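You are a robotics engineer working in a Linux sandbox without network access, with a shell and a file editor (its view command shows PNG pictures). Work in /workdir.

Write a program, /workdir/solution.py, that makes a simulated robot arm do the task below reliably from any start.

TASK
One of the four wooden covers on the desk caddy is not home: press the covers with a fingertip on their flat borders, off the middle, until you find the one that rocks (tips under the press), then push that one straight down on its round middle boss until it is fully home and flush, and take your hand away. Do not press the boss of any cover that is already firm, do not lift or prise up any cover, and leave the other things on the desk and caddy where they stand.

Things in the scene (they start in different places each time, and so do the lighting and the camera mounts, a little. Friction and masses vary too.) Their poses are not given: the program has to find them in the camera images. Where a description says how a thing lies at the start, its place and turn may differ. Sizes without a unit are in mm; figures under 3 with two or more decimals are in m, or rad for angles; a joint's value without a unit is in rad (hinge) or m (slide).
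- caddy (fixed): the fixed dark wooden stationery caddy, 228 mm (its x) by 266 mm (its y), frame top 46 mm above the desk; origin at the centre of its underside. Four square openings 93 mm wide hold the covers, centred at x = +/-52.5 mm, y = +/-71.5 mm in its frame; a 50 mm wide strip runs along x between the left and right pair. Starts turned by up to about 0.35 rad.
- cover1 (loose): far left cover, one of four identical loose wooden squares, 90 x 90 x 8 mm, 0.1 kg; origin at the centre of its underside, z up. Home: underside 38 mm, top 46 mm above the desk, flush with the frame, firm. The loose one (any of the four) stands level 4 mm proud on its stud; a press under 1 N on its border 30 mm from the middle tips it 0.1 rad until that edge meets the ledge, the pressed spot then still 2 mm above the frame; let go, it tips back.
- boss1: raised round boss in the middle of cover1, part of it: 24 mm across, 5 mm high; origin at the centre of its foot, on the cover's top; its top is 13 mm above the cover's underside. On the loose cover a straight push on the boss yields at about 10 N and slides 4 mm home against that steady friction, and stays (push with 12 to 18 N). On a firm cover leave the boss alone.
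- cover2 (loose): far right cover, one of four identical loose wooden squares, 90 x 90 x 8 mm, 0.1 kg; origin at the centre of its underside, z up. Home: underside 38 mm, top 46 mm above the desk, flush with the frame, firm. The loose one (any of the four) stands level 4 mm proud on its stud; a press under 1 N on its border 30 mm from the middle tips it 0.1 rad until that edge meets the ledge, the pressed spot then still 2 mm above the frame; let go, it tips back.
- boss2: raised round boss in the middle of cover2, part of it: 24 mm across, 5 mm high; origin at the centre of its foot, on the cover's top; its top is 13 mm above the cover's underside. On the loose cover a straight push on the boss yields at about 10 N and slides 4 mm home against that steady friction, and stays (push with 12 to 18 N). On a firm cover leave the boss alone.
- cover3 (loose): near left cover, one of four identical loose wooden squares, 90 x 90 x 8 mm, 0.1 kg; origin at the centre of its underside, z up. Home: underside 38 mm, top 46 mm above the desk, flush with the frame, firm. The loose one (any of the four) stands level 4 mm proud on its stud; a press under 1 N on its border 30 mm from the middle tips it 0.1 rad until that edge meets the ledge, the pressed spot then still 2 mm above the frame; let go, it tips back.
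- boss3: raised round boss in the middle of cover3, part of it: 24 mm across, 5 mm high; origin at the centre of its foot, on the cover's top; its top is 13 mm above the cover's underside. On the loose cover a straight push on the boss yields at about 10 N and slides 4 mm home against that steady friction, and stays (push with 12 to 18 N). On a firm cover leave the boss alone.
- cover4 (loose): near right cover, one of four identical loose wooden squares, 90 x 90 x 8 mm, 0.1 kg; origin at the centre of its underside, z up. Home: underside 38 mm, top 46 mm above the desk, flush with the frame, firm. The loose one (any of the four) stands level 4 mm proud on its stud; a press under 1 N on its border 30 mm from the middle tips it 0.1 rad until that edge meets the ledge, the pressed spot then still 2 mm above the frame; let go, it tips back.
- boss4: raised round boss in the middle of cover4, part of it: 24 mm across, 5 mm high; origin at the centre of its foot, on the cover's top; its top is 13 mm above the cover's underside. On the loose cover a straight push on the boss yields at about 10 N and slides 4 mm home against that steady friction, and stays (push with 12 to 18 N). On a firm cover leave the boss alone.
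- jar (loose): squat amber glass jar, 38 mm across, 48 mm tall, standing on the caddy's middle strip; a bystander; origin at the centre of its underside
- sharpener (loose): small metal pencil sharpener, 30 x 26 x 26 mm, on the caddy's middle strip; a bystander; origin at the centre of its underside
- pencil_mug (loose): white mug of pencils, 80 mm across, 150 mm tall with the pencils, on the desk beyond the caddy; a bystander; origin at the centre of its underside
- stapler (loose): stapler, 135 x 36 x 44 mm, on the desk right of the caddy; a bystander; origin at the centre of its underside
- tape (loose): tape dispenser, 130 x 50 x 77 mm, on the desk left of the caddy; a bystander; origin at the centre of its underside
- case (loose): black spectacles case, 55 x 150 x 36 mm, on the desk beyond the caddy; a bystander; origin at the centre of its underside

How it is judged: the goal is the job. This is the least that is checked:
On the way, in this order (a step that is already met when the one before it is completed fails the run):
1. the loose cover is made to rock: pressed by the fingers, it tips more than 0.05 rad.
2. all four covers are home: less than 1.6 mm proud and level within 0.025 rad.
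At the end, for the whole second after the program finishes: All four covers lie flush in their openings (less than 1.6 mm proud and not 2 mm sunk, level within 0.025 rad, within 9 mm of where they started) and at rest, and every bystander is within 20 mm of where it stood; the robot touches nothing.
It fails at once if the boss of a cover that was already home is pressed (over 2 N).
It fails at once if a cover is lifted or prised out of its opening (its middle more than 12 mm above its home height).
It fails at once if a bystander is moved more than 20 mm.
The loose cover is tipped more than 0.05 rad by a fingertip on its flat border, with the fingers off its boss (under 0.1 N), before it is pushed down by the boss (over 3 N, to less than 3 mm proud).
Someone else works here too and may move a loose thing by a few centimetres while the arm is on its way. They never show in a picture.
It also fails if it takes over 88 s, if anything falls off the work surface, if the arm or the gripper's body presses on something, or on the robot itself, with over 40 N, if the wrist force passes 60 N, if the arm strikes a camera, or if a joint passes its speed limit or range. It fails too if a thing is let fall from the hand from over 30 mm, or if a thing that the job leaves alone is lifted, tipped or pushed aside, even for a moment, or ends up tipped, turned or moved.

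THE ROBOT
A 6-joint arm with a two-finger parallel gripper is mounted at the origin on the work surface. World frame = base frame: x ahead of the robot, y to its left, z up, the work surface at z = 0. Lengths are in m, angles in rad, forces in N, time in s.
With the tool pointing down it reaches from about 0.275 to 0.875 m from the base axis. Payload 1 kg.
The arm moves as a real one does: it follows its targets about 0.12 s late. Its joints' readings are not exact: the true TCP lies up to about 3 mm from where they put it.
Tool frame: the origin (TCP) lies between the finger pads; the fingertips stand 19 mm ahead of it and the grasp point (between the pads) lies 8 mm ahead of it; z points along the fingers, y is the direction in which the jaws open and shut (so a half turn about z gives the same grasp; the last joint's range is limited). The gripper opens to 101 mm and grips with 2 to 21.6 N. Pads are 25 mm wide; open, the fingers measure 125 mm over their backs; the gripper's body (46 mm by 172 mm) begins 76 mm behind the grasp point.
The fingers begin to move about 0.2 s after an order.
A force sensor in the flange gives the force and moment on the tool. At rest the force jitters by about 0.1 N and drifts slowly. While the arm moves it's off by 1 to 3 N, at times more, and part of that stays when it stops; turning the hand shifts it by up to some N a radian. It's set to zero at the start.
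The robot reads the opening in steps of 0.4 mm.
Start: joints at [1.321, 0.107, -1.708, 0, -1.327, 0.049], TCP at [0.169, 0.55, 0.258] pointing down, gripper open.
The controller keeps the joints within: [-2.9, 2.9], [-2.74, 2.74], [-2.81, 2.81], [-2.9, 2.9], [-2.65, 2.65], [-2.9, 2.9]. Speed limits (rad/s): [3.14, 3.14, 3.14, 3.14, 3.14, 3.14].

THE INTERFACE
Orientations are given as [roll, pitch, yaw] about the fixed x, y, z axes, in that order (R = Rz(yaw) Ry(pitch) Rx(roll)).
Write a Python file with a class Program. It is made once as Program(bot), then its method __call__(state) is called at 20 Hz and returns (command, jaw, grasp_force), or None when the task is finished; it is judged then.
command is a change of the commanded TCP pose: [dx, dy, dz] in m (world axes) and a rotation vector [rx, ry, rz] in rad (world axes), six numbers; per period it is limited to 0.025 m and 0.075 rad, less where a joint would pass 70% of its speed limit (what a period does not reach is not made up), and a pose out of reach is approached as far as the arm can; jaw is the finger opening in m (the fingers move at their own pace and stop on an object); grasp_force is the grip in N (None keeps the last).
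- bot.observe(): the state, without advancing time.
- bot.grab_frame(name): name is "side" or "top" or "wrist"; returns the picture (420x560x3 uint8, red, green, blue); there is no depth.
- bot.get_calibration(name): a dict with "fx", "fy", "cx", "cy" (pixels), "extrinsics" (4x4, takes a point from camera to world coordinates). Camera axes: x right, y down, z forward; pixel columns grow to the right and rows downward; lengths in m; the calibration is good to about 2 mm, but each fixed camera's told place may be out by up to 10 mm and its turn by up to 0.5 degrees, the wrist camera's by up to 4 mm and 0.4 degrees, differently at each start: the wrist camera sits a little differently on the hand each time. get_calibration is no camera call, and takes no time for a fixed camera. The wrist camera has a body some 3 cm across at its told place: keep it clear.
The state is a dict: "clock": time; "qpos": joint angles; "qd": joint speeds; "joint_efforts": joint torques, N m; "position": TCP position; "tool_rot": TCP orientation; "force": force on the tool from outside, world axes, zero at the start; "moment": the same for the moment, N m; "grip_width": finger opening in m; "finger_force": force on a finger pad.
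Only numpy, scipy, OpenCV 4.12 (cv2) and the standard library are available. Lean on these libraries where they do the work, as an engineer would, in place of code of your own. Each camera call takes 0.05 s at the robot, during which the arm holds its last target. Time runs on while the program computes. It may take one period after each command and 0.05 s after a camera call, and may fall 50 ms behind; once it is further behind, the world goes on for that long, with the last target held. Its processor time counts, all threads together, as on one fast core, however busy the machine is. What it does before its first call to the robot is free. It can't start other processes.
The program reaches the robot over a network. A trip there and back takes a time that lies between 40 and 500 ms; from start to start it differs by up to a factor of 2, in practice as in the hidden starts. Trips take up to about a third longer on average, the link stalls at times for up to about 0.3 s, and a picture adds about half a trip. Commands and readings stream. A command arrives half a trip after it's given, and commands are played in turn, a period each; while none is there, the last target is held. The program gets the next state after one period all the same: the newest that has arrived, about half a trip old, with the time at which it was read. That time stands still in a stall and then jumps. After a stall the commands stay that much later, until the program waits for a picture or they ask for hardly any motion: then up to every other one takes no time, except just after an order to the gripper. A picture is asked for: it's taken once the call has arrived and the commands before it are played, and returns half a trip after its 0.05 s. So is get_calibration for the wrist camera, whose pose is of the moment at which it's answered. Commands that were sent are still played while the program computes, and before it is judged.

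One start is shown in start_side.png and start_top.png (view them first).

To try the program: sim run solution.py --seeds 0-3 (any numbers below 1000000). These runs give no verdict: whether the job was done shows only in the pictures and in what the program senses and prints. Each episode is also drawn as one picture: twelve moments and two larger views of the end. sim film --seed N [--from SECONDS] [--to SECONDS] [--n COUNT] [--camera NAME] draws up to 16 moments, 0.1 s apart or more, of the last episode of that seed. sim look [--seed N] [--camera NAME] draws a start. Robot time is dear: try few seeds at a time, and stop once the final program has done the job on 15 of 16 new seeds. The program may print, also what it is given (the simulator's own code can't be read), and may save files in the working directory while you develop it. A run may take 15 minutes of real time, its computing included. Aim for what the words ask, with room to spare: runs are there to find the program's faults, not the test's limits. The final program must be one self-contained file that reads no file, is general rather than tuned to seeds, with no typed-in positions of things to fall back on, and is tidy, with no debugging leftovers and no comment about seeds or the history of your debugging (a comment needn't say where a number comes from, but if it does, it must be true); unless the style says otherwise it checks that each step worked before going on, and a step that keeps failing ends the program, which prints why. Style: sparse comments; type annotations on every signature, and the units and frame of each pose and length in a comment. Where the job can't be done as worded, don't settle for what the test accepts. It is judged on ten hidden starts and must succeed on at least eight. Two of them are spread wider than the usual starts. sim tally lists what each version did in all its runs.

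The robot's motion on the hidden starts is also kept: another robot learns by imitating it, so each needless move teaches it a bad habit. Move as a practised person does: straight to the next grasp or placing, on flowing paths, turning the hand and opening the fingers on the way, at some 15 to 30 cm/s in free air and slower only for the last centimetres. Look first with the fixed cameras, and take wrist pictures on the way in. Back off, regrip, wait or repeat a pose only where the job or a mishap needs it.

View /workdir/start_side.png

View /workdir/start_top.png

```bash
cd /workdir; ls -la; sim --help; sim run --help; sim look --help; sim film --help; python3 -V; nproc
```

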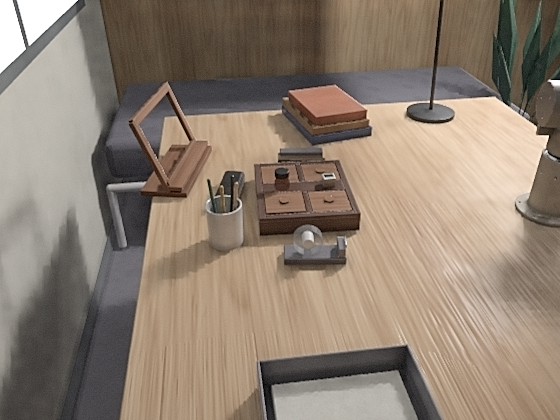

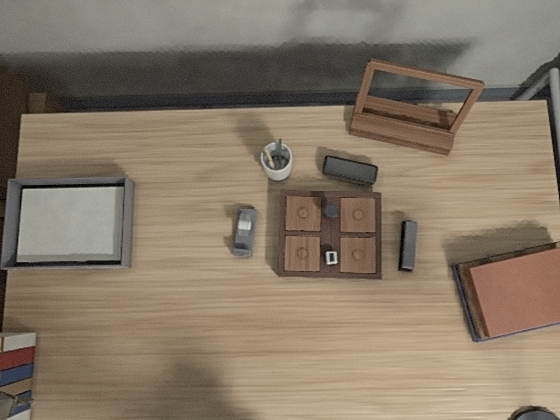

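```text
total 668
drwxr-xr-x  3 agent agent   4096 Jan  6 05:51 .
drwxr-xr-x 23 root  root    4096 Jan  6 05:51 ..
drwxr-xr-x  2 agent agent   4096 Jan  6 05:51 pics
-rw-r--r--  1 agent agent 339759 Jan  1  1970 start_side.png
-rw-r--r--  1 agent agent 329884 Jan  1  1970 start_top.png
usage: sim [-h] {run,look,film,tally} ...

positional arguments:
  {run,look,film,tally}

options:
  -h, --help            show this help message and exit
usage: sim run [-h] [--seeds SEEDS] [--film] program

positional arguments:
  program

options:
  -h, --help     show this help message and exit
  --seeds SEEDS
  --film
usage: sim look [-h] [--seed SEED] [--camera CAMERA]

options:
  -h, --help       show this help message and exit
  --seed SEED
  --camera CAMERA
usage: sim film [-h] [--seed SEED] [--from START] [--to STOP] [--n N]
                [--camera CAMERA]

options:
  -h, --help       show this help message and exit
  --seed SEED
  --from START
  --to STOP
  --n N
  --camera CAMERA
Python 3.13.15
4
```

```bash
cd /workdir; mkdir -p d; cat > probe0.py <<'E'
import numpy as np, cv2, pickle, time, os
class Program:
    def __init__(s,bot):
        s.bot=bot
        st=bot.observe(); print(st)
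        d={'st':st}
        for n in ('top','side','wrist'):
            d[n]=bot.grab_frame(n); d[n+'_c']=bot.get_calibration(n); print(n,bot.observe()['clock'],d[n+'_c'])
        k=len(os.listdir('/workdir/d'))
        pickle.dump(d,open('/workdir/d/s%d_%d.pkl'%(k,os.getpid()),'wb'))
    def __call__(s,st): return None
E
sim run probe0.py --seeds 0-1; ls d pics
```

```text
seed 0: ran (2.91 s)
  peaks (forces smoothed over 0.04 s; joint_speed as a share of its limit): {'wrist_N': 0.34, 'joint_speed': 0.0}
  printed:
    {'clock': 0.0, 'qpos': array([ 1.32093122,  0.10649521, -1.7219226 ,  0.00257144, -1.32729409,
            0.0489993 ]), 'qd': array([ 0.00221406,  0.0029809 , -0.00629557,  0.0022036 , -0.00136342,
           -0.00027973]), 'joint_efforts': array([-4.20666491e-02, -1.69479788e+01,  1.36259156e+01, -6.07025984e-01,
           -7.27726283e-02,  5.14128833e-03]), 'position': array([0.16712925, 0.54383517, 0.25001826]), 'tool_rot': array([-3.13980045,  0.01422488,  1.27130707]), 'force': array([0., 0., 0.]), 'moment': array([-3.00795041e-05, -4.23228232e-04,  2.56015159e-04]), 'finger_force': 0.0, 'grip_width': 0.100832}
    top 0.2667 {'fx': 443.16589476998894, 'fy': 443.16589476998894, 'cx': 283.1318398259897, 'cy': 216.37530557448505, 'extrinsics': array([[-0.02903136, -0.97940406,  0.19981209,  0.41671093],
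           [-0.99957535,  0.02894723, -0.00334315, -0.03027029],
           [-0.00250971, -0.1998243 , -0.97982853,  1.18113543],
           [ 0.        ,  0.        ,  0.        ,  1.        ]])}
    side 0.7667 {'fx': 511.8853648003284, 'fy': 511.8853648003284, 'cx': 277.17781129545625, 'cy': 208.0687782769572, 'extrinsics': array([[-0.99384025,  0.04022855, -0.10326289,  0.7629426 ],
           [ 0.10888638,  0.52786246, -0.84232119,  0.93187852],
           [ 0.02062325, -0.84837662, -0.5289913 ,  0.66052286],
           [ 0.        ,  0.        ,  0.        ,  1.        ]])}
    wrist 1.4833 {'fx': 421.307235201317, 'fy': 421.307235201317, 'cx': 275.03955647908253, 'cy': 209.6676420840646, 'extrinsics': array([[ 0.95590749, -0.28274922, -0.07933322,  0.20893035],
           [-0.29365815, -0.922545  , -0.250351  ,  0.60283249],
           [-0.00240192,  0.26260924, -0.96489928,  0.37773449],
           [ 0.        ,  0.        ,  0.        ,  1.        ]])}
seed 1: ran (2.58 s)
  peaks (forces smoothed over 0.04 s; joint_speed as a share of its limit): {'wrist_N': 0.34, 'joint_speed': 0.0}
  printed:
    {'clock': 0.0, 'qpos': array([ 1.32093349,  0.10649729, -1.72192576,  0.00256919, -1.32729345,
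            0.0490053 ]), 'qd': array([ 0.00104967,  0.00380171, -0.00604722,  0.0028343 ,  0.00187671,
            0.00118946]), 'joint_efforts': array([-3.92720618e-02, -1.69648776e+01,  1.36322939e+01, -6.05112170e-01,
           -5.85320331e-02,  1.19872630e-02]), 'position': array([0.16712833, 0.54383427, 0.25001551]), 'tool_rot': array([-3.13980294,  0.01422938,  1.27130387]), 'force': array([0., 0., 0.]), 'moment': array([0.00490546, 0.00327012, 0.00184843]), 'finger_force': 0.0, 'grip_width': 0.100832}
    top 0.2583 {'fx': 443.16589476998894, 'fy': 443.16589476998894, 'cx': 283.1318398259897, 'cy': 216.37530557448505, 'extrinsics': array([[-0.04064546, -0.97726742,  0.20807771,  0.39425781],
           [-0.9991009 ,  0.04226416,  0.00333759, -0.01818781],
           [-0.01205595, -0.20775497, -0.9781066 ,  1.19901885],
           [ 0.        ,  0.        ,  0.        ,  1.        ]])}
    side 0.5833 {'fx': 511.8853648003284, 'fy': 511.8853648003284, 'cx': 277.17781129545625, 'cy': 208.0687782769572, 'extrinsics': array([[-0.99038475,  0.08811341, -0.10664934,  0.76262089],
           [ 0.13721294,  0.52744586, -0.83843513,  0.94579163],
           [-0.01762563, -0.84500704, -0.53446463,  0.67542191],
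           [ 0.        ,  0.        ,  0.        ,  1.        ]])}
    wrist 1.1917 {'fx': 421.307235201317, 'fy': 421.307235201317, 'cx': 275.03955647908253, 'cy': 209.6676420840646, 'extrinsics': array([[ 0.95591064, -0.28276122, -0.07925241,  0.20894012],
           [-0.29364799, -0.92260597, -0.25013811,  0.60286199],
           [-0.00238939,  0.26238199, -0.96496113,  0.37786499],
           [ 0.        ,  0.        ,  0.        ,  1.        ]])}
2 run
d:
s0_877.pkl
s1_875.pkl

pics:
```

```bash
cd /workdir; for s in 2 3 4 5 6 7; do sim look --seed $s --camera top; done; sim look --seed 2; ls -R pics; cat > v.py <<'E'
import pickle,cv2,numpy as np,glob
ims=[]
for f in sorted(glob.glob('d/s*.pkl')):
    d=pickle.load(open(f,'rb'))
    ims.append(np.hstack([d[n] for n in('top','side','wrist')]))
cv2.imwrite('v.png',np.vstack(ims)[...,::-1])
E
python3 v.py
```

View /workdir/v.png

```text
picture: /workdir/pics/look_1.png
picture: /workdir/pics/look_2.png
picture: /workdir/pics/look_3.png
picture: /workdir/pics/look_4.png
picture: /workdir/pics/look_5.png
picture: /workdir/pics/look_6.png
picture: /workdir/pics/look_7.png
pics:
look_1.png
look_2.png
look_3.png
look_4.png
look_5.png
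look_6.png
look_7.png
```

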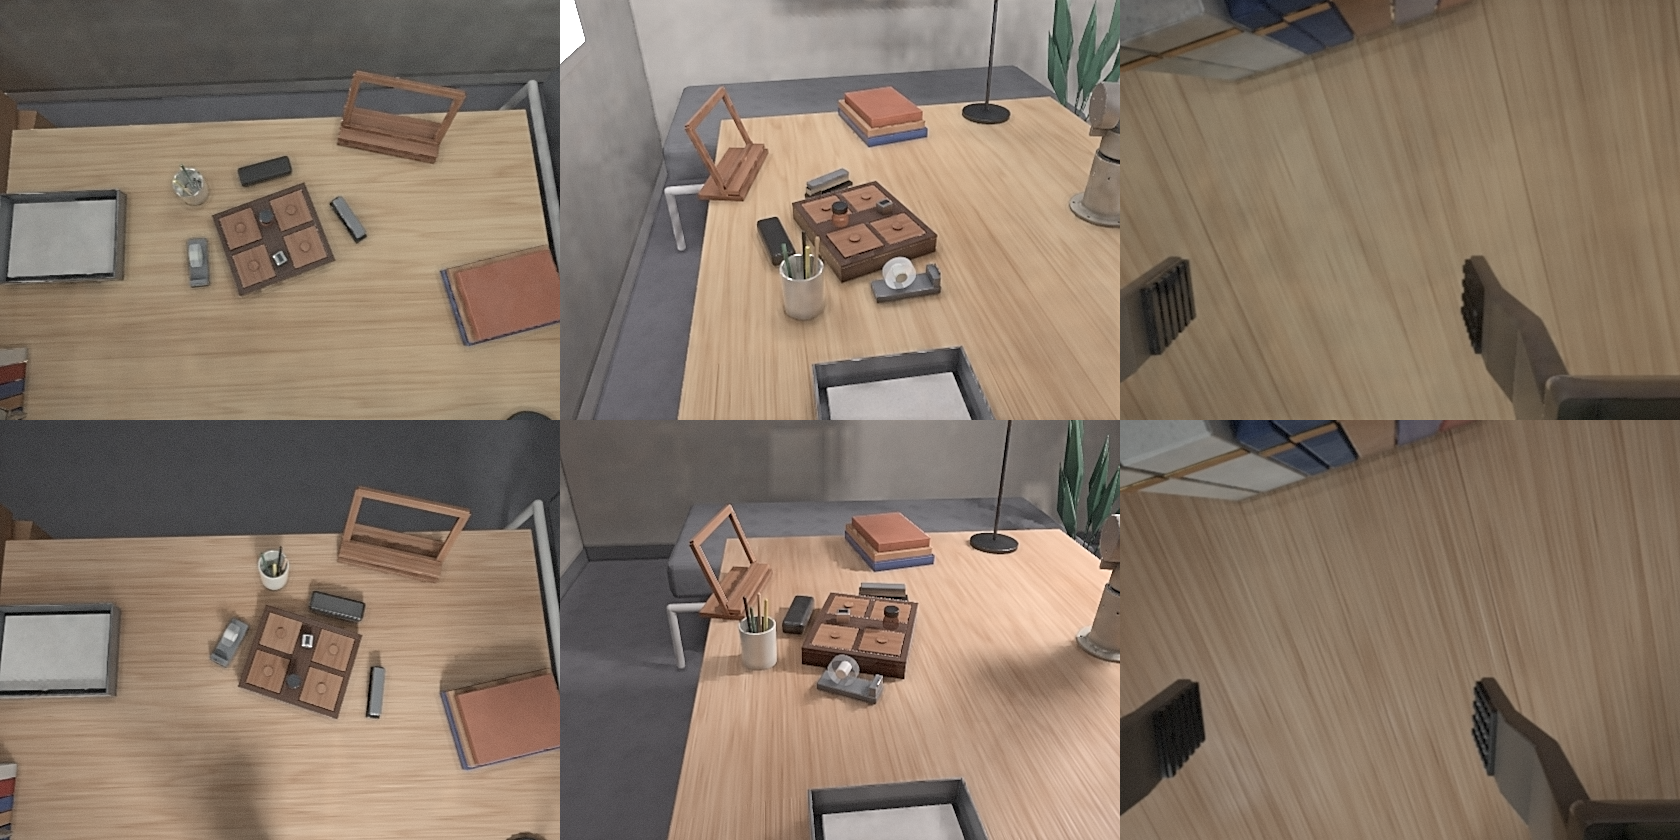

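```bash
cd /workdir; python3 -c "
import cv2,numpy as np
I=[cv2.imread(f'pics/look_{i}.png') for i in range(1,8)]
print([i.shape for i in I])
cv2.imwrite('v.png',np.vstack([np.hstack(I[:3]),np.hstack(I[3:6])]))
import pickle
from scipy.spatial.transform import Rotation as R
import glob
for f in glob.glob('d/s*'):
  d=pickle.load(open(f,'rb'));T=np.eye(4);T[:3,:3]=R.from_euler('xyz',d['st']['tool_rot']).as_matrix();T[:3,3]=d['st']['position']
  print(np.round(np.linalg.inv(T)@d['wrist_c']['extrinsics'],4))
"
```

View /workdir/v.png

```text
[(420, 560, 3), (420, 560, 3), (420, 560, 3), (420, 560, 3), (420, 560, 3), (420, 560, 3), (420, 560, 3)]
[[ 1.500e-03 -9.685e-01 -2.489e-01  6.690e-02]
 [ 1.000e+00  1.600e-03 -2.000e-04  2.230e-02]
 [ 6.000e-04 -2.489e-01  9.685e-01 -1.287e-01]
 [ 0.000e+00  0.000e+00  0.000e+00  1.000e+00]]
[[ 1.500e-03 -9.686e-01 -2.486e-01  6.690e-02]
 [ 1.000e+00  1.600e-03 -2.000e-04  2.230e-02]
 [ 6.000e-04 -2.486e-01  9.686e-01 -1.289e-01]
 [ 0.000e+00  0.000e+00  0.000e+00  1.000e+00]]
```

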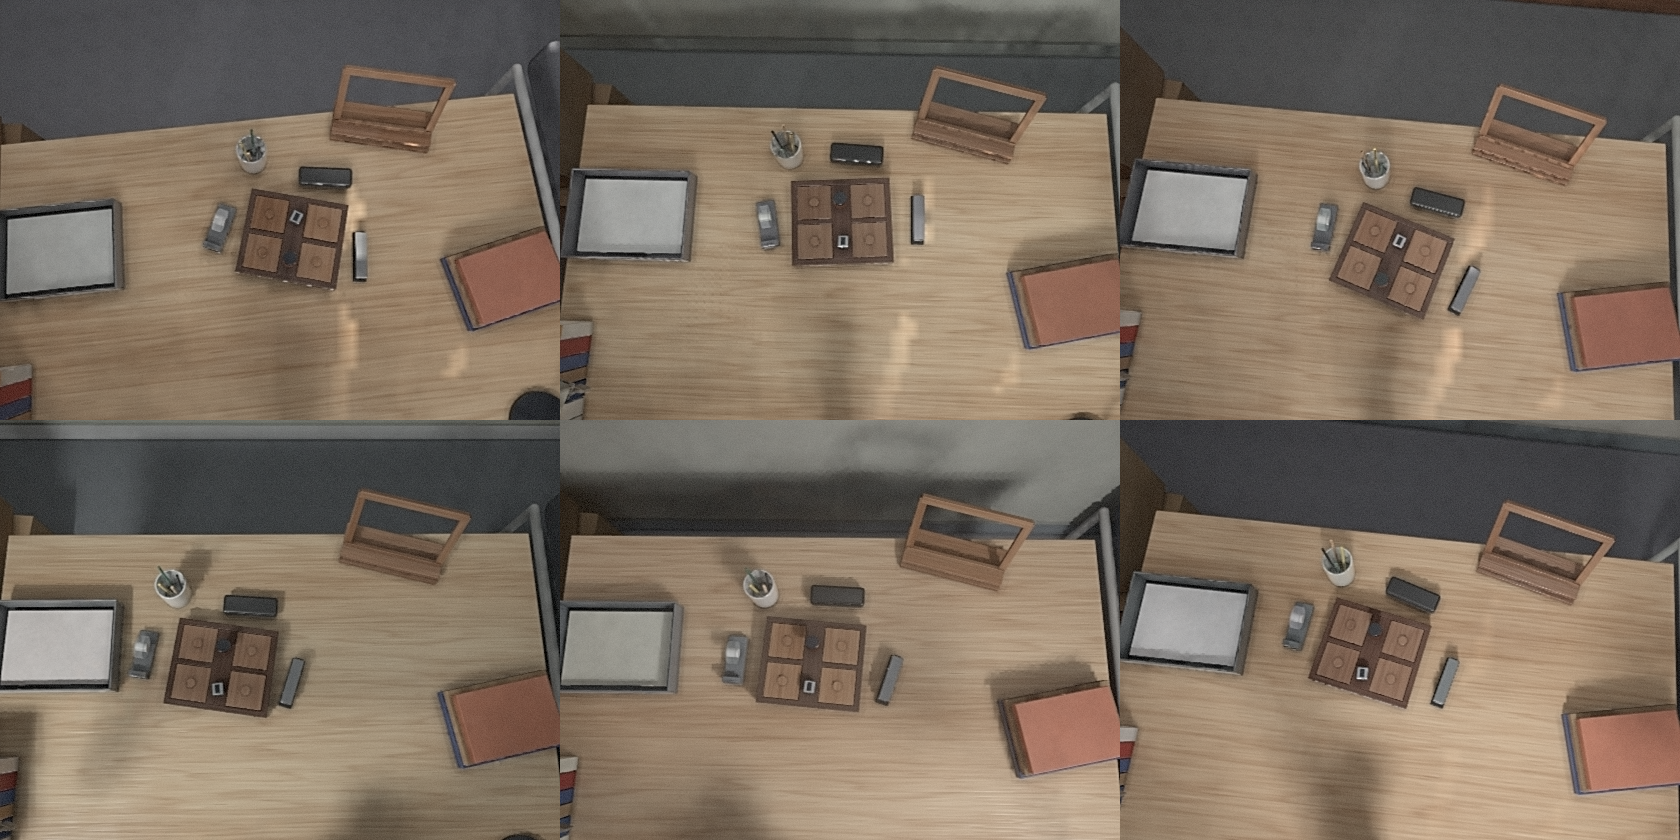

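```bash
cd /workdir; cat > lib.py <<'E'
import numpy as np, cv2
from scipy.spatial.transform import Rotation
TOP=0.046
CENT=np.array([[.0525,.0715],[.0525,-.0715],[-.0525,.0715],[-.0525,-.0715]])
def rot2(a): return np.array([[np.cos(a),-np.sin(a)],[np.sin(a),np.cos(a)]])
def project(cal,P):
    E=cal['extrinsics']; q=(P-E[:3,3])@E[:3,:3]
    return np.stack([cal['fx']*q[...,0]/q[...,2]+cal['cx'],cal['fy']*q[...,1]/q[...,2]+cal['cy']],-1)
def sample(img,cal,P):
    uv=project(cal,P).astype(np.float32)
    return cv2.remap(img,uv[...,0],uv[...,1],cv2.INTER_LINEAR,borderMode=cv2.BORDER_REPLICATE)
def grid(xs,ys,z):
    X,Y=np.meshgrid(xs,ys,indexing='ij'); return np.stack([X,Y,np.full_like(X,z)],-1)
def find(img,cal):
    s=.003; xs=np.arange(.15,1.0,s); ys=np.arange(-.55,.55,s)
    g=np.log(cv2.cvtColor(img,cv2.COLOR_RGB2GRAY).astype(np.float32)+8)
    plan=sample(g,cal,grid(xs,ys,TOP))
    t=np.arange(-62,63)*s; G=grid(t,t,0)[...,:2]; best=(-1,)
    for a in np.arange(-.7,.71,.035):
        p=np.abs(G@rot2(a))
        frame=(p<[.114,.133]).all(-1); cover=(np.abs(p-CENT[0])<.045).all(-1); ring=(p<[.126,.145]).all(-1)&~frame
        frame&=~cover
        k=(0.5*ring/ring.sum()+0.5*cover/cover.sum()-frame/frame.sum()).astype(np.float32)
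        r=cv2.matchTemplate(plan,k,cv2.TM_CCORR)
        _,m,_,(j,i)=cv2.minMaxLoc(r)
        if m>best[0]: best=(m,np.array([xs[i+62],ys[j+62],a]))
    return best
E
cat > probe1.py <<'E'
import sys; sys.path.insert(0,'/workdir')
exec(open('/workdir/lib.py').read())
import pickle,os,time
class Program:
    def __init__(s,bot):
        s.bot=bot; s.log=[]; s.pics=[]; s.g=s.run(); s.jaw=0.0
    def pic(s,n):
        im=s.bot.grab_frame(n); c=s.bot.get_calibration(n); s.pics.append((n,im,c,s.bot.observe())); return im,c
    def move(s,p,R,T):
        p0=s.p.copy(); rv=(R*s.R.inv()).as_rotvec(); n=int(T/.05); u0=0
        for i in range(1,n+1):
            u=i/n; u=u**3*(10-15*u+6*u*u)
            s.p=p0+(p-p0)*u
            yield np.r_[(p-p0)*(u-u0),rv*(u-u0)]; u0=u
        s.R=R
    def wait(s,T):
        for i in range(int(T/.05)): yield np.zeros(6)
    def run(s):
        s.p=s.st['position'].copy(); s.R=Rotation.from_euler('xyz',s.st['tool_rot'])
        im,c=s.pic('top'); s.pic('side'); t=time.process_time(); m,q=find(im,c); print(m,q,time.process_time()-t)
        R=Rotation.from_euler('xyz',[np.pi,0,q[2]])
        W=lambda x,y,z: np.r_[q[:2]+rot2(q[2])@[x,y],z]
        yield from s.move(W(-.03,.02,.22),R,3); yield from s.wait(.6); s.pic('wrist')
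        print(s.st['position']-s.p, s.st['tool_rot'])
        yield from s.move(W(-.09,.02,.16),R,1); yield from s.wait(.6); s.pic('wrist')
        print(s.st['position']-s.p, s.st['tool_rot'])
        yield from s.move(W(-.0525,.1015,.10),R,1); yield from s.wait(.6); s.pic('wrist');s.pic('side')
        print(s.st['position']-s.p, s.st['tool_rot'])
        pickle.dump((q,s.log,s.pics),open('/workdir/d/p1_%d_%d.pkl'%(q[0]*1000,q[1]*1000),'wb'))
    def __call__(s,st):
        s.st=st
        c=next(s.g,None)
        if c is None: return None
        s.log.append((st,s.p.copy()))
        return c,s.jaw,20
E
sim run probe1.py --seeds 0-2; ls d
```

```text
seed 0: ran (11.56 s, 0.08 s of it while the program computed)
  peaks (forces smoothed over 0.04 s; joint_speed as a share of its limit): {'wrist_N': 0.82, 'joint_speed': 0.31}
  printed:
    0.44209444522857666 [ 0.585 -0.076 -0.35 ] 0.37838080900000004
    [0.00204278 0.00607388 0.00758847] [ 3.13983667 -0.01421941 -0.34867293]
    [0.0026482  0.00559356 0.00802351] [ 3.14017383 -0.01534632 -0.34946282]
    [0.00221987 0.00556904 0.00749795] [ 3.13965517 -0.01422806 -0.34938641]
seed 1: ran (10.84 s, 0.07 s of it while the program computed)
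  peaks (forces smoothed over 0.04 s; joint_speed as a share of its limit): {'wrist_N': 0.74, 'joint_speed': 0.27}
  printed:
    0.44068554043769836 [0.585 0.017 0.315] 0.33753154799999985
    [0.00204642 0.0059964  0.00755053] [ 3.13991723 -0.01427325  0.31616068]
    [0.00255649 0.00573142 0.0079301 ] [ 3.13947346 -0.01518922  0.31582239]
    [0.00228149 0.00544072 0.00770365] [ 3.13960008 -0.01445185  0.31532087]
seed 2: ran (11.0 s, 0.07 s of it while the program computed)
  peaks (forces smoothed over 0.04 s; joint_speed as a share of its limit): {'wrist_N': 0.8, 'joint_speed': 0.3}
  printed:
    0.4713100790977478 [ 0.594 -0.049 -0.28 ] 0.37748983400000014
    [0.00203514 0.00602406 0.00757354] [ 3.13985655 -0.01415432 -0.27878831]
    [0.00256541 0.00561651 0.00793617] [ 3.14006194 -0.01519779 -0.27942458]
    [0.00207047 0.00554454 0.00738491] [ 3.13953521 -0.013878   -0.2794609 ]
seed 0 drawn, picture: /workdir/pics/film_5_0.png
seed 1 drawn, picture: /workdir/pics/film_5_1.png
seed 2 drawn, picture: /workdir/pics/film_5_2.png
3 run
p1_585_-75.pkl
p1_585_17.pkl
p1_594_-48.pkl
s0_877.pkl
s1_875.pkl
```

```bash
cd /workdir; cat > v.py <<'E'
import pickle,cv2,numpy as np,glob
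np.set_printoptions(precision=4,suppress=True,linewidth=200)
ims=[]
for f in sorted(glob.glob('d/p1*.pkl')):
    q,log,pics=pickle.load(open(f,'rb'))
    ims.append(np.hstack([p[1] for p in pics[2:5]]))
cv2.imwrite('v.png',np.vstack(ims)[...,::-1])
for p in pics: print(p[0],p[3]['clock'],p[3]['position'])
for st,p in log[:12]+log[12::3]: print('%.3f'%st['clock'],st['position'],p,st['force'],st['grip_width'])
E
python3 v.py
```

View /workdir/v.png

View /workdir/pics/film_5_1.png

```text
top 0.25 [0.167  0.5438 0.2499]
side 0.625 [0.167  0.5437 0.2498]
wrist 4.8417 [ 0.5728 -0.0158  0.2275]
wrist 7.0333 [0.5152 0.0008 0.1676]
wrist 9.2 [0.5738 0.0687 0.1076]
side 9.5917 [0.5738 0.0687 0.1076]
0.000 [0.1671 0.5438 0.25  ] [0.1671 0.5438 0.25  ] [0. 0. 0.] 0.100832
0.733 [0.167  0.5437 0.2498] [0.1673 0.5436 0.25  ] [ 0.138  -0.2547 -0.1983] 0.100832
0.792 [0.167  0.5436 0.2496] [0.1676 0.5432 0.25  ] [ 0.1459 -0.2906 -0.0284] 0.100832
0.842 [0.167  0.5437 0.2498] [0.1682 0.5423 0.2499] [ 0.2351 -0.085  -0.0306] 0.100832
0.875 [0.167  0.5437 0.2499] [0.1692 0.541  0.2499] [ 0.3726 -0.2146 -0.1394] 0.100832
0.942 [0.167  0.5437 0.2498] [0.1706 0.539  0.2498] [-0.0747 -0.1145 -0.0182] 0.100832
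0.992 [0.167  0.5436 0.2497] [0.1725 0.5364 0.2496] [ 0.1428 -0.1385 -0.2124] 0.100832
1.042 [0.167  0.5436 0.2497] [0.1749 0.533  0.2494] [-0.0418 -0.2874  0.1074] 0.100832
1.100 [0.167  0.5437 0.2499] [0.1779 0.5288 0.2492] [ 0.0603 -0.2747  0.1374] 0.100832
1.150 [0.1672 0.5436 0.2501] [0.1815 0.5238 0.249 ] [-0.4216 -0.6828  0.4063] 0.098992
1.200 [0.1678 0.5434 0.2506] [0.1857 0.5179 0.2486] [-0.8121 -0.1481 -0.3343] 0.09384
1.250 [0.169  0.5433 0.2517] [0.1905 0.5111 0.2483] [-0.392   0.2066 -0.5579] 0.087584
1.300 [0.1706 0.543  0.2534] [0.196  0.5034 0.2479] [-0.6113 -0.4077 -0.6354] 0.080592
1.433 [0.1769 0.5379 0.2567] [0.2163 0.4749 0.2464] [ 0.0524 -0.2155 -0.7322] 0.061824
1.592 [0.188  0.5227 0.2559] [0.2421 0.4388 0.2444] [-0.557   0.9438 -0.2598] 0.039008
1.750 [0.2059 0.4983 0.2553] [0.2727 0.3959 0.2422] [-0.6314 -0.5671 -0.5315] 0.01656
1.883 [0.2257 0.4707 0.2541] [0.307  0.3479 0.2396] [-0.6253  0.1618  0.5629] 0.00184
2.042 [0.2546 0.4305 0.2525] [0.3438 0.2964 0.2369] [-0.8567 -0.448  -0.0191] 0.000368
2.192 [0.2865 0.386  0.2505] [0.3815 0.2435 0.2341] [-1.0613  0.7464  0.1232] 0.000368
2.350 [0.3237 0.334  0.248 ] [0.4188 0.1913 0.2313] [-0.8072  0.3505 -0.0535] 0.000368
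2.492 [0.3587 0.2849 0.2455] [0.454  0.1419 0.2287] [-1.5696 -0.4449 -0.1754] 0.000368
2.625 [0.392  0.2379 0.2431] [0.486  0.0972 0.2263] [-1.1084 -1.118   0.1711] 0.000368
2.800 [0.4337 0.1775 0.2388] [0.5135 0.0586 0.2243] [-2.0994 -0.8276 -1.6954] 0.000368
2.942 [0.4659 0.1323 0.2364] [0.5357 0.0275 0.2226] [-1.377  -1.0941 -0.3466] 0.000368
3.092 [0.4949 0.0912 0.2339] [0.5522 0.0045 0.2214] [-1.2265 -0.4201 -0.1558] 0.000368
3.242 [0.5205 0.0548 0.2315] [ 0.5629 -0.0106  0.2206] [-1.3521 -1.8018 -0.52  ] 0.000368
3.400 [0.542  0.0243 0.2295] [ 0.5686 -0.0186  0.2202] [-1.7711 -0.8214 -0.0449] 0.000368
3.550 [0.5568 0.0039 0.2282] [ 0.5706 -0.0213  0.22  ] [-1.4739 -0.6455 -0.0353] 0.000368
3.700 [ 0.5665 -0.0082  0.2276] [ 0.5707 -0.0215  0.22  ] [-2.0261 -1.0733  0.1307] 0.000368
3.833 [ 0.5709 -0.0135  0.2274] [ 0.5707 -0.0215  0.22  ] [-2.3892 -0.4435  0.164 ] 0.000368
3.992 [ 0.5725 -0.0152  0.2275] [ 0.5707 -0.0215  0.22  ] [-1.962  -0.6113 -0.236 ] 0.000368
4.150 [ 0.5727 -0.0154  0.2276] [ 0.5707 -0.0215  0.22  ] [-2.0878 -0.5653  0.007 ] 0.000368
4.908 [ 0.5728 -0.0158  0.2275] [ 0.5702 -0.0213  0.2195] [-1.7326 -0.364   0.1751] 0.000368
5.058 [ 0.5728 -0.0158  0.2275] [ 0.5647 -0.0198  0.2138] [-1.7025 -0.2779  0.2692] 0.000368
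5.183 [ 0.5729 -0.0158  0.2275] [ 0.5524 -0.0162  0.201 ] [-1.7226 -0.528   0.0464] 0.000368
5.342 [ 0.572  -0.0158  0.2262] [ 0.5365 -0.0117  0.1844] [-1.8724 -0.9103  0.5024] 0.000368
5.508 [ 0.5623 -0.0131  0.2163] [ 0.5224 -0.0076  0.1698] [-2.4023 -1.1158  0.2944] 0.000368
5.650 [ 0.5485 -0.0089  0.2022] [ 0.5146 -0.0053  0.1616] [-1.6009 -0.6509 -0.2589] 0.000368
5.808 [ 0.5323 -0.0042  0.1856] [ 0.513  -0.0049  0.16  ] [-1.5328 -0.8736 -0.526 ] 0.000368
5.950 [ 0.5211 -0.001   0.1743] [ 0.513  -0.0049  0.16  ] [-1.9944 -0.7509 -0.5132] 0.000368
6.108 [0.5158 0.0006 0.1684] [ 0.513  -0.0049  0.16  ] [-1.7471 -0.7065 -0.2076] 0.000368
6.250 [0.5158 0.0007 0.1682] [ 0.513  -0.0049  0.16  ] [-1.3299 -1.1364 -0.011 ] 0.000368
6.400 [0.5156 0.0007 0.1679] [ 0.5131 -0.0048  0.1599] [-1.7081 -1.2058  0.0761] 0.000368
7.192 [0.5152 0.0008 0.1676] [ 0.5164 -0.001   0.1565] [-1.2763 -1.0801  0.1129] 0.000368
7.342 [0.5152 0.0008 0.1676] [0.5268 0.0111 0.1459] [-1.9214 -0.9511 -0.1395] 0.000368
7.492 [0.5158 0.0019 0.1663] [0.5423 0.0291 0.13  ] [-2.1505 -1.221   0.5313] 0.000368
7.642 [0.5217 0.0089 0.1597] [0.5578 0.0471 0.1141] [-2.4367 -1.6991  0.4166] 0.000368
7.792 [0.5349 0.0237 0.147 ] [0.5682 0.0591 0.1035] [-2.5779 -0.9122  0.0159] 0.000368
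7.933 [0.5494 0.0412 0.1307] [0.5715 0.063  0.1001] [-2.6626 -1.5516  0.1983] 0.000368
8.075 [0.5624 0.0568 0.1162] [0.5716 0.0631 0.1   ] [-2.4936 -0.628   0.8053] 0.000368
8.225 [0.5704 0.0664 0.1076] [0.5716 0.0631 0.1   ] [-2.252  -1.2216 -0.4211] 0.000368
8.358 [0.5733 0.0686 0.1071] [0.5716 0.0631 0.1   ] [-2.4037 -1.0244 -0.3349] 0.000368
8.533 [0.5738 0.0686 0.1075] [0.5716 0.0631 0.1   ] [-2.0866 -0.9332 -0.0911] 0.000368
```

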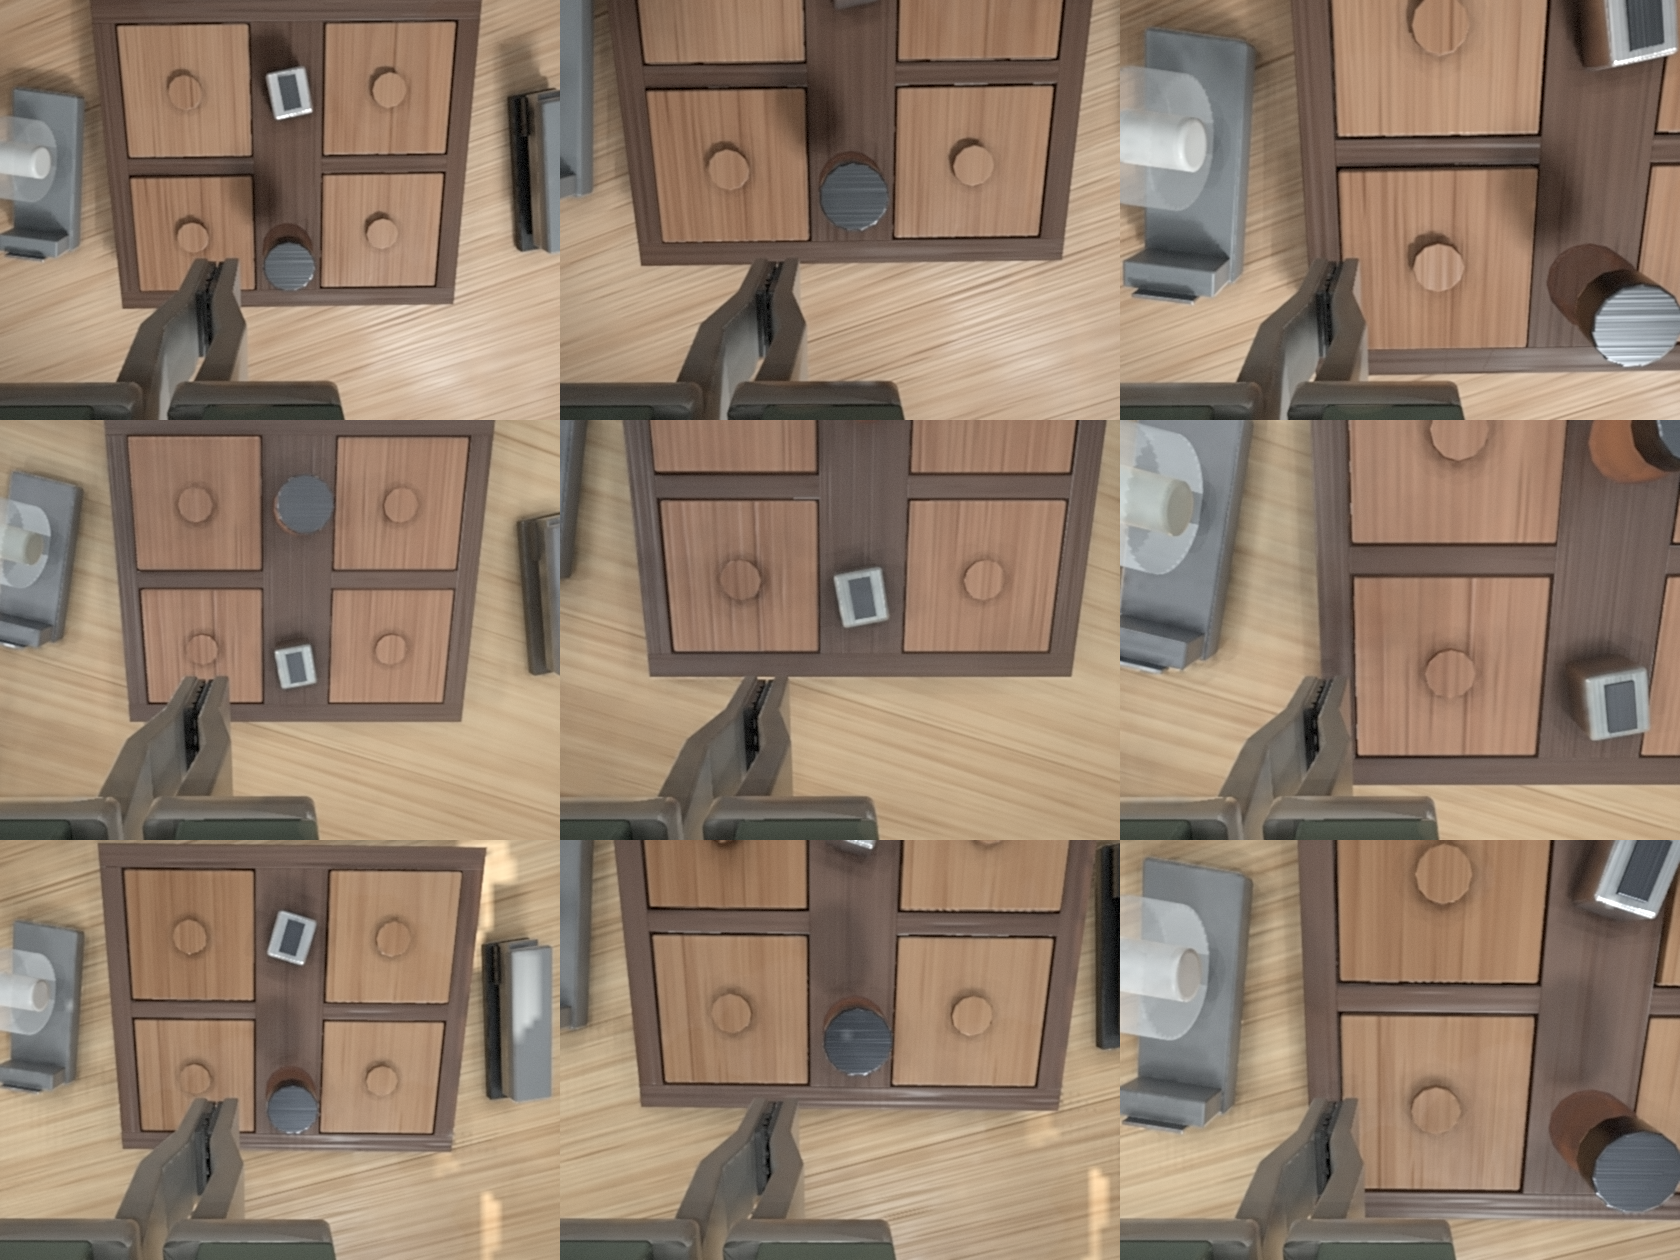

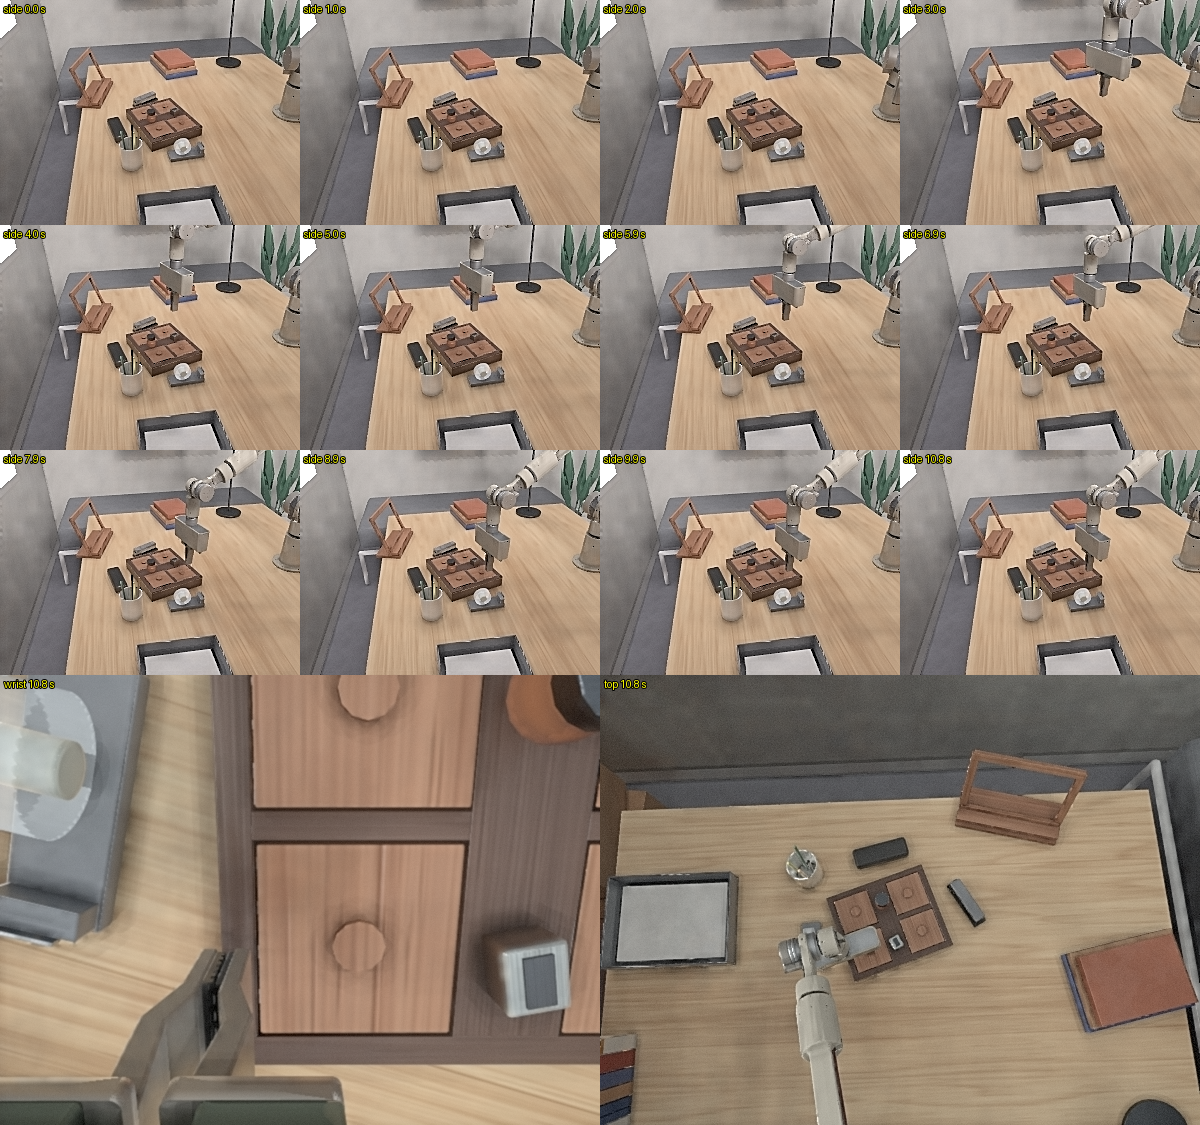

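```bash
cd /workdir; cat > v.py <<'E'
import pickle,cv2,numpy as np,glob
from lib import *
ims=[]
for f in sorted(glob.glob('d/p1*.pkl')):
    q,log,pics=pickle.load(open(f,'rb'))
    _,im,c,st=pics[2]
    t=np.arange(.16,-.16,-.0004); G=grid(t,t,TOP); G[...,:2]=G[...,:2]@rot2(q[2]).T+q[:2]
    ims.append(sample(im,c,G))
cv2.imwrite('v.png',np.hstack(ims)[...,::-1])
E
python3 v.py
```

View /workdir/v.png

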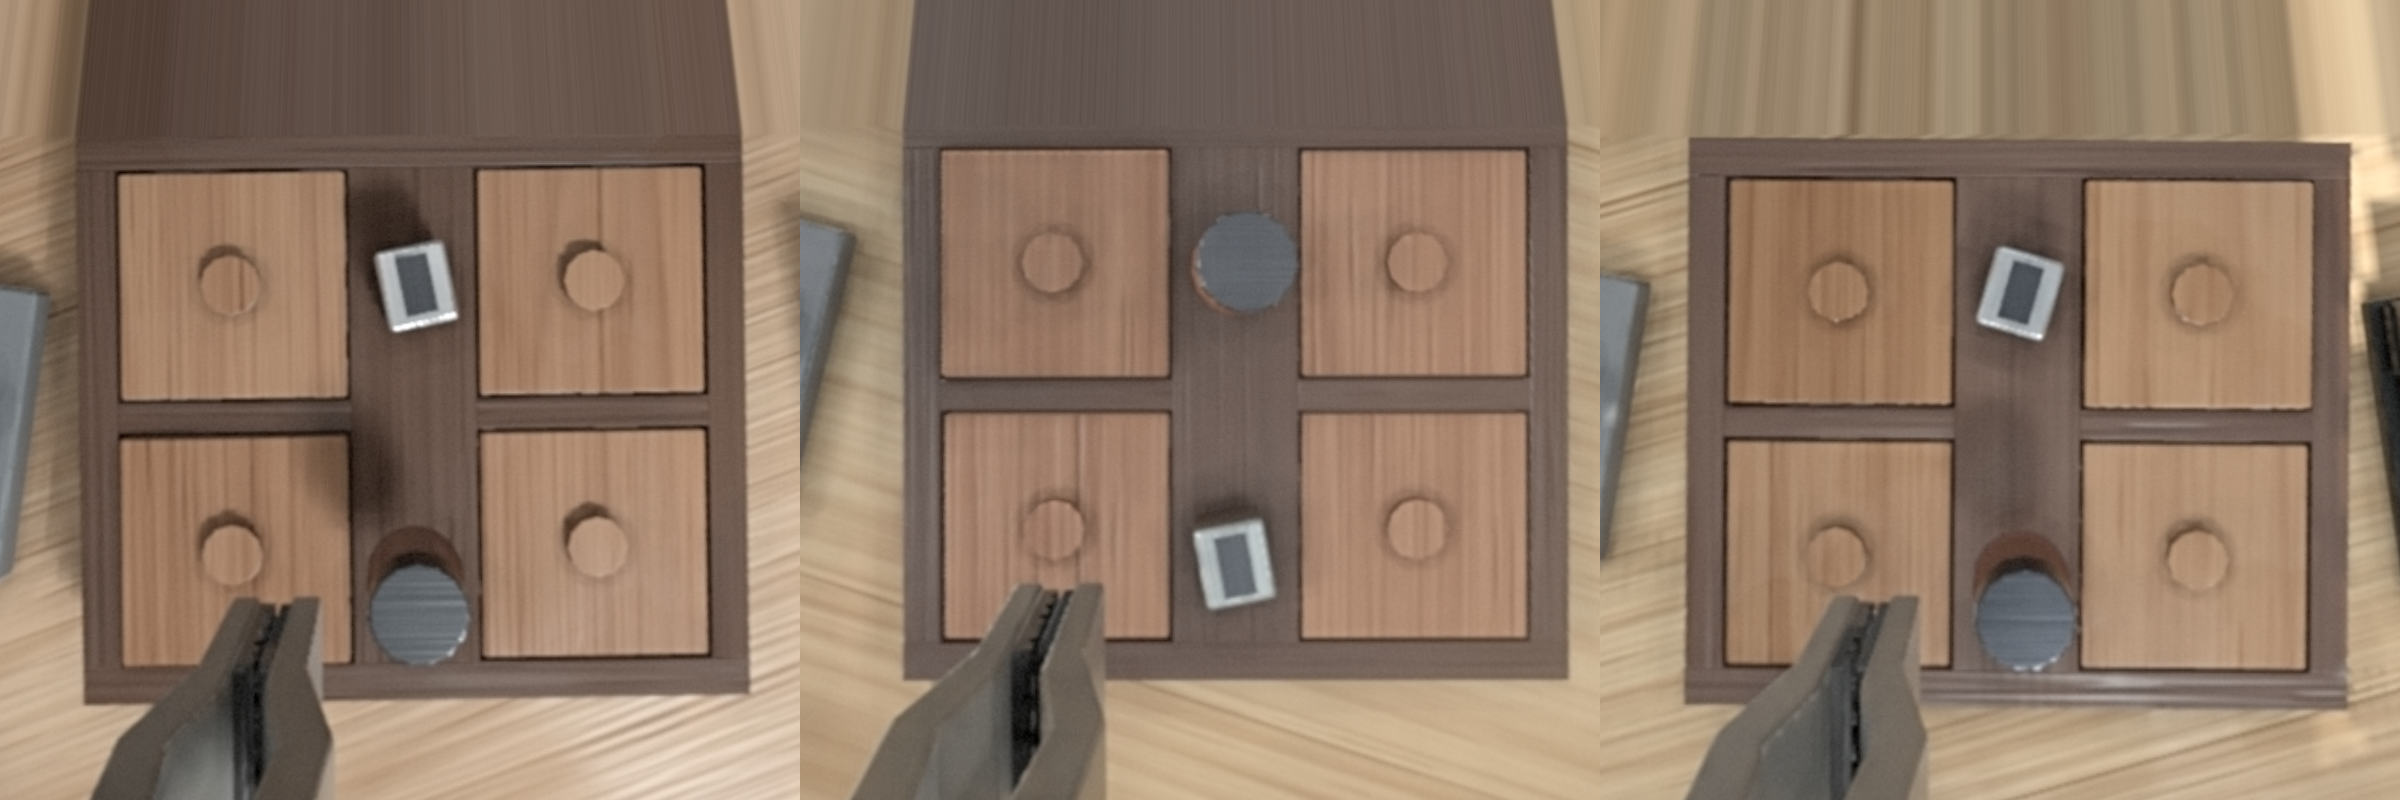

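```bash
cd /workdir; cat >> lib.py <<'E'
from scipy.optimize import least_squares
from scipy.ndimage import gaussian_filter1d
def outline():
    P=[];N=[];K=[]
    for k,c in enumerate(CENT):
        for n in np.array([[1,0],[0,1],[-1,0],[0,-1]]):
            for s in np.linspace(-.038,.038,13):
                P.append(c+.045*n+s*np.array([-n[1],n[0]]));N.append(n);K.append(k)
    return np.array(P),np.array(N,float),np.array(K)
EP,EN,EK=outline()
def toworld(q,P):
    R=Rotation.from_euler('xyz',q[3:6]).as_matrix(); return P@R.T+q[:3]
def edges(g,cal,q,reach,h=np.zeros(4)):
    d=np.arange(-reach,reach+1e-6,.0002); al=np.linspace(-.0025,.0025,5)
    T=EN[:,::-1]*[-1,1]
    xy=EP[:,None,None]+al[None,:,None,None]*T[:,None,None]+d[None,None,:,None]*EN[:,None,None]
    P=np.concatenate([xy,np.broadcast_to(h[EK][:,None,None,None],xy.shape[:3]+(1,))],-1)
    W=toworld(q,P)
    pr=sample(g,cal,W.reshape(len(EP),-1,3)).reshape(W.shape[:3]).mean(1)
    dr=-gaussian_filter1d(pr,2,axis=1,order=1,mode='nearest')
    i=dr[:,1:-1].argmax(1)+1; r=np.arange(len(i))
    a,b,c=dr[r,i-1],dr[r,i],dr[r,i+1]
    off=d[i]+.0002*np.clip(.5*(a-c)/np.minimum(a-2*b+c,-1e-9),-1,1)
    uv=project(cal,toworld(q,np.c_[EP+off[:,None]*EN,h[EK]]))
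    ok=(b>.35*np.median(b))&(uv>3).all(1)&(uv<[556,416]).all(1)
    return uv,ok,off
def resid(cal,q,h,bias,uv):
    E=cal['extrinsics']; R=Rotation.from_euler('xyz',q[3:6]).as_matrix()
    o=(E[:3,3]-q[:3])@R
    ray=np.c_[(uv-[cal['cx'],cal['cy']])/[cal['fx'],cal['fy']],np.ones(len(uv))]@E[:3,:3].T@R
    p=o[:2]+ray[:,:2]*((h[EK]-o[2])/ray[:,2])[:,None]
    return ((p-EP)*EN).sum(1)-bias
def findw(img,cal,q0):
    s=.0015; t=np.arange(-115,116)*s
    g=np.log(cv2.cvtColor(img,cv2.COLOR_RGB2GRAY).astype(np.float32)+8)
    tt=np.arange(-90,91)*s;p=np.abs(grid(tt,tt,0)[...,:2]); dd=np.abs(p-CENT[0]).max(-1)
    inn=(dd<.045)&(dd>.035); out=(dd>.045)&(dd<.055)
    k=(inn/inn.sum()-out/out.sum()).astype(np.float32); best=(-1,)
    for a in q0[2]+np.arange(-.06,.061,.015):
        G=grid(t,t,TOP); G[...,:2]=G[...,:2]@rot2(a).T+q0[:2]
        _,m,_,(j,i)=cv2.minMaxLoc(cv2.matchTemplate(sample(g,cal,G),k,cv2.TM_CCORR))
        if m>best[0]: best=(m,np.r_[q0[:2]+rot2(a)@[t[i+90],t[j+90]],a])
    return best
E
cat > v.py <<'E'
import pickle,cv2,numpy as np,glob,time
from lib import *
np.set_printoptions(precision=2,suppress=True,linewidth=200)
for f in sorted(glob.glob('d/p1*.pkl')):
    q0,log,pics=pickle.load(open(f,'rb'))
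    _,im,c,st=pics[2]
    m,q1=findw(im,c,q0); print(f,m,q1*1000,q0*1000)
    g=cv2.cvtColor(im,cv2.COLOR_RGB2GRAY).astype(np.float32)
    q=np.r_[q1[:2],TOP,0,0,q1[2]]
    for reach in(.005,.003):
        uv,ok,off=edges(g,c,q,reach)
        def fit(h):
            return least_squares(lambda x:np.r_[resid(c,x,h,x[6],uv)[ok]/.0002,x[3:5]/.01,(x[2]-TOP)/.005],np.r_[q,0],loss='cauchy',x_scale=[1,1,1,10,10,10,1])
        r=fit(np.zeros(4)); q=r.x[:6]
    print(ok.sum(),'none',r.cost,r.x*1000)
    for k in range(4):
        h=np.eye(4)[k]*.004;r=fit(h); print(k,r.cost,r.x*1000)
        if k==0 or r.cost<b[0]: b=(r.cost,np.where(ok,resid(c,r.x,h,r.x[6],uv),np.nan))
    print(np.nanmedian(b[1].reshape(4,4,13),-1)*1000, np.nanmedian(abs(b[1]))*1000)
E
python3 v.py
```

```text
d/p1_585_-75.pkl 0.468321830034256 [ 577.85  -78.28 -335.  ] [ 585.  -76. -350.]
200 none 48.0089081395992 [ 577.71  -79.22   47.12   15.55    1.23 -336.08   -0.11]
0 94.66284383570488 [ 577.7   -79.23   47.19   16.96    0.69 -336.21   -0.1 ]
1 81.97312505132564 [ 577.68  -79.11   45.69   23.17   18.49 -335.24   -0.15]
2 40.92072232990732 [ 577.68  -79.23   46.12    6.93   -2.8  -335.97   -0.06]
3 122.00429076275645 [ 577.81  -79.26   46.9    12.9     9.06 -336.28   -0.03]
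[[ 0.16  0.07  0.02 -0.04]
 [ 0.   -0.07 -0.05 -0.14]
 [ 0.04 -0.46 -0.8   0.09]
 [-0.16  0.03  0.06  0.02]] 0.09149897639963885
d/p1_585_17.pkl 0.3511051535606384 [592.03   5.09 315.  ] [585.  17. 315.]
201 none 62.67145560668668 [591.45   4.53  46.54   2.59  -9.92 316.5   -0.14]
0 35.004925155108936 [591.47   4.45  45.63  -0.95   0.42 316.14  -0.19]
1 119.20399656027413 [591.44   4.77  46.42  -1.42 -12.44 317.62   0.03]
2 88.85123401814513 [591.46   4.49  47.13  12.03  -4.78 317.18  -0.13]
3 65.4704127446064 [591.42   4.55  45.1   14.23 -28.51 316.44  -0.02]
[[-0.14 -0.06  0.06  0.09]
 [ 0.36 -0.03  0.05 -0.01]
 [ 0.25  0.15 -0.04 -0.07]
 [-0.12 -0.09 -0.13  0.03]] 0.09389703434323592
d/p1_594_-48.pkl 0.3680272400379181 [ 583.21  -53.56 -295.  ] [ 594.  -49. -280.]
200 none 67.10103302028844 [ 582.72  -52.9    44.96   -5.23   -5.27 -288.74   -0.23]
0 115.95194507373814 [ 582.64  -52.93   45.83   -5.55  -20.26 -288.4    -0.06]
1 28.891183143966337 [ 582.78  -52.8    44.54   -5.38    0.3  -287.76   -0.2 ]
2 73.52756300163665 [ 582.73  -52.88   44.5   -24.92  -24.84 -287.65   -0.1 ]
3 130.91538649014458 [ 582.75  -52.75   45.9   -20.58   -3.44 -288.8    -0.09]
[[ 0.12 -0.03 -0.07  0.13]
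 [ 0.11  0.15  0.14 -0.14]
 [-0.16  0.   -0.14 -0.03]
 [-0.13 -0.11 -0.04  0.06]] 0.0981708669138652
```

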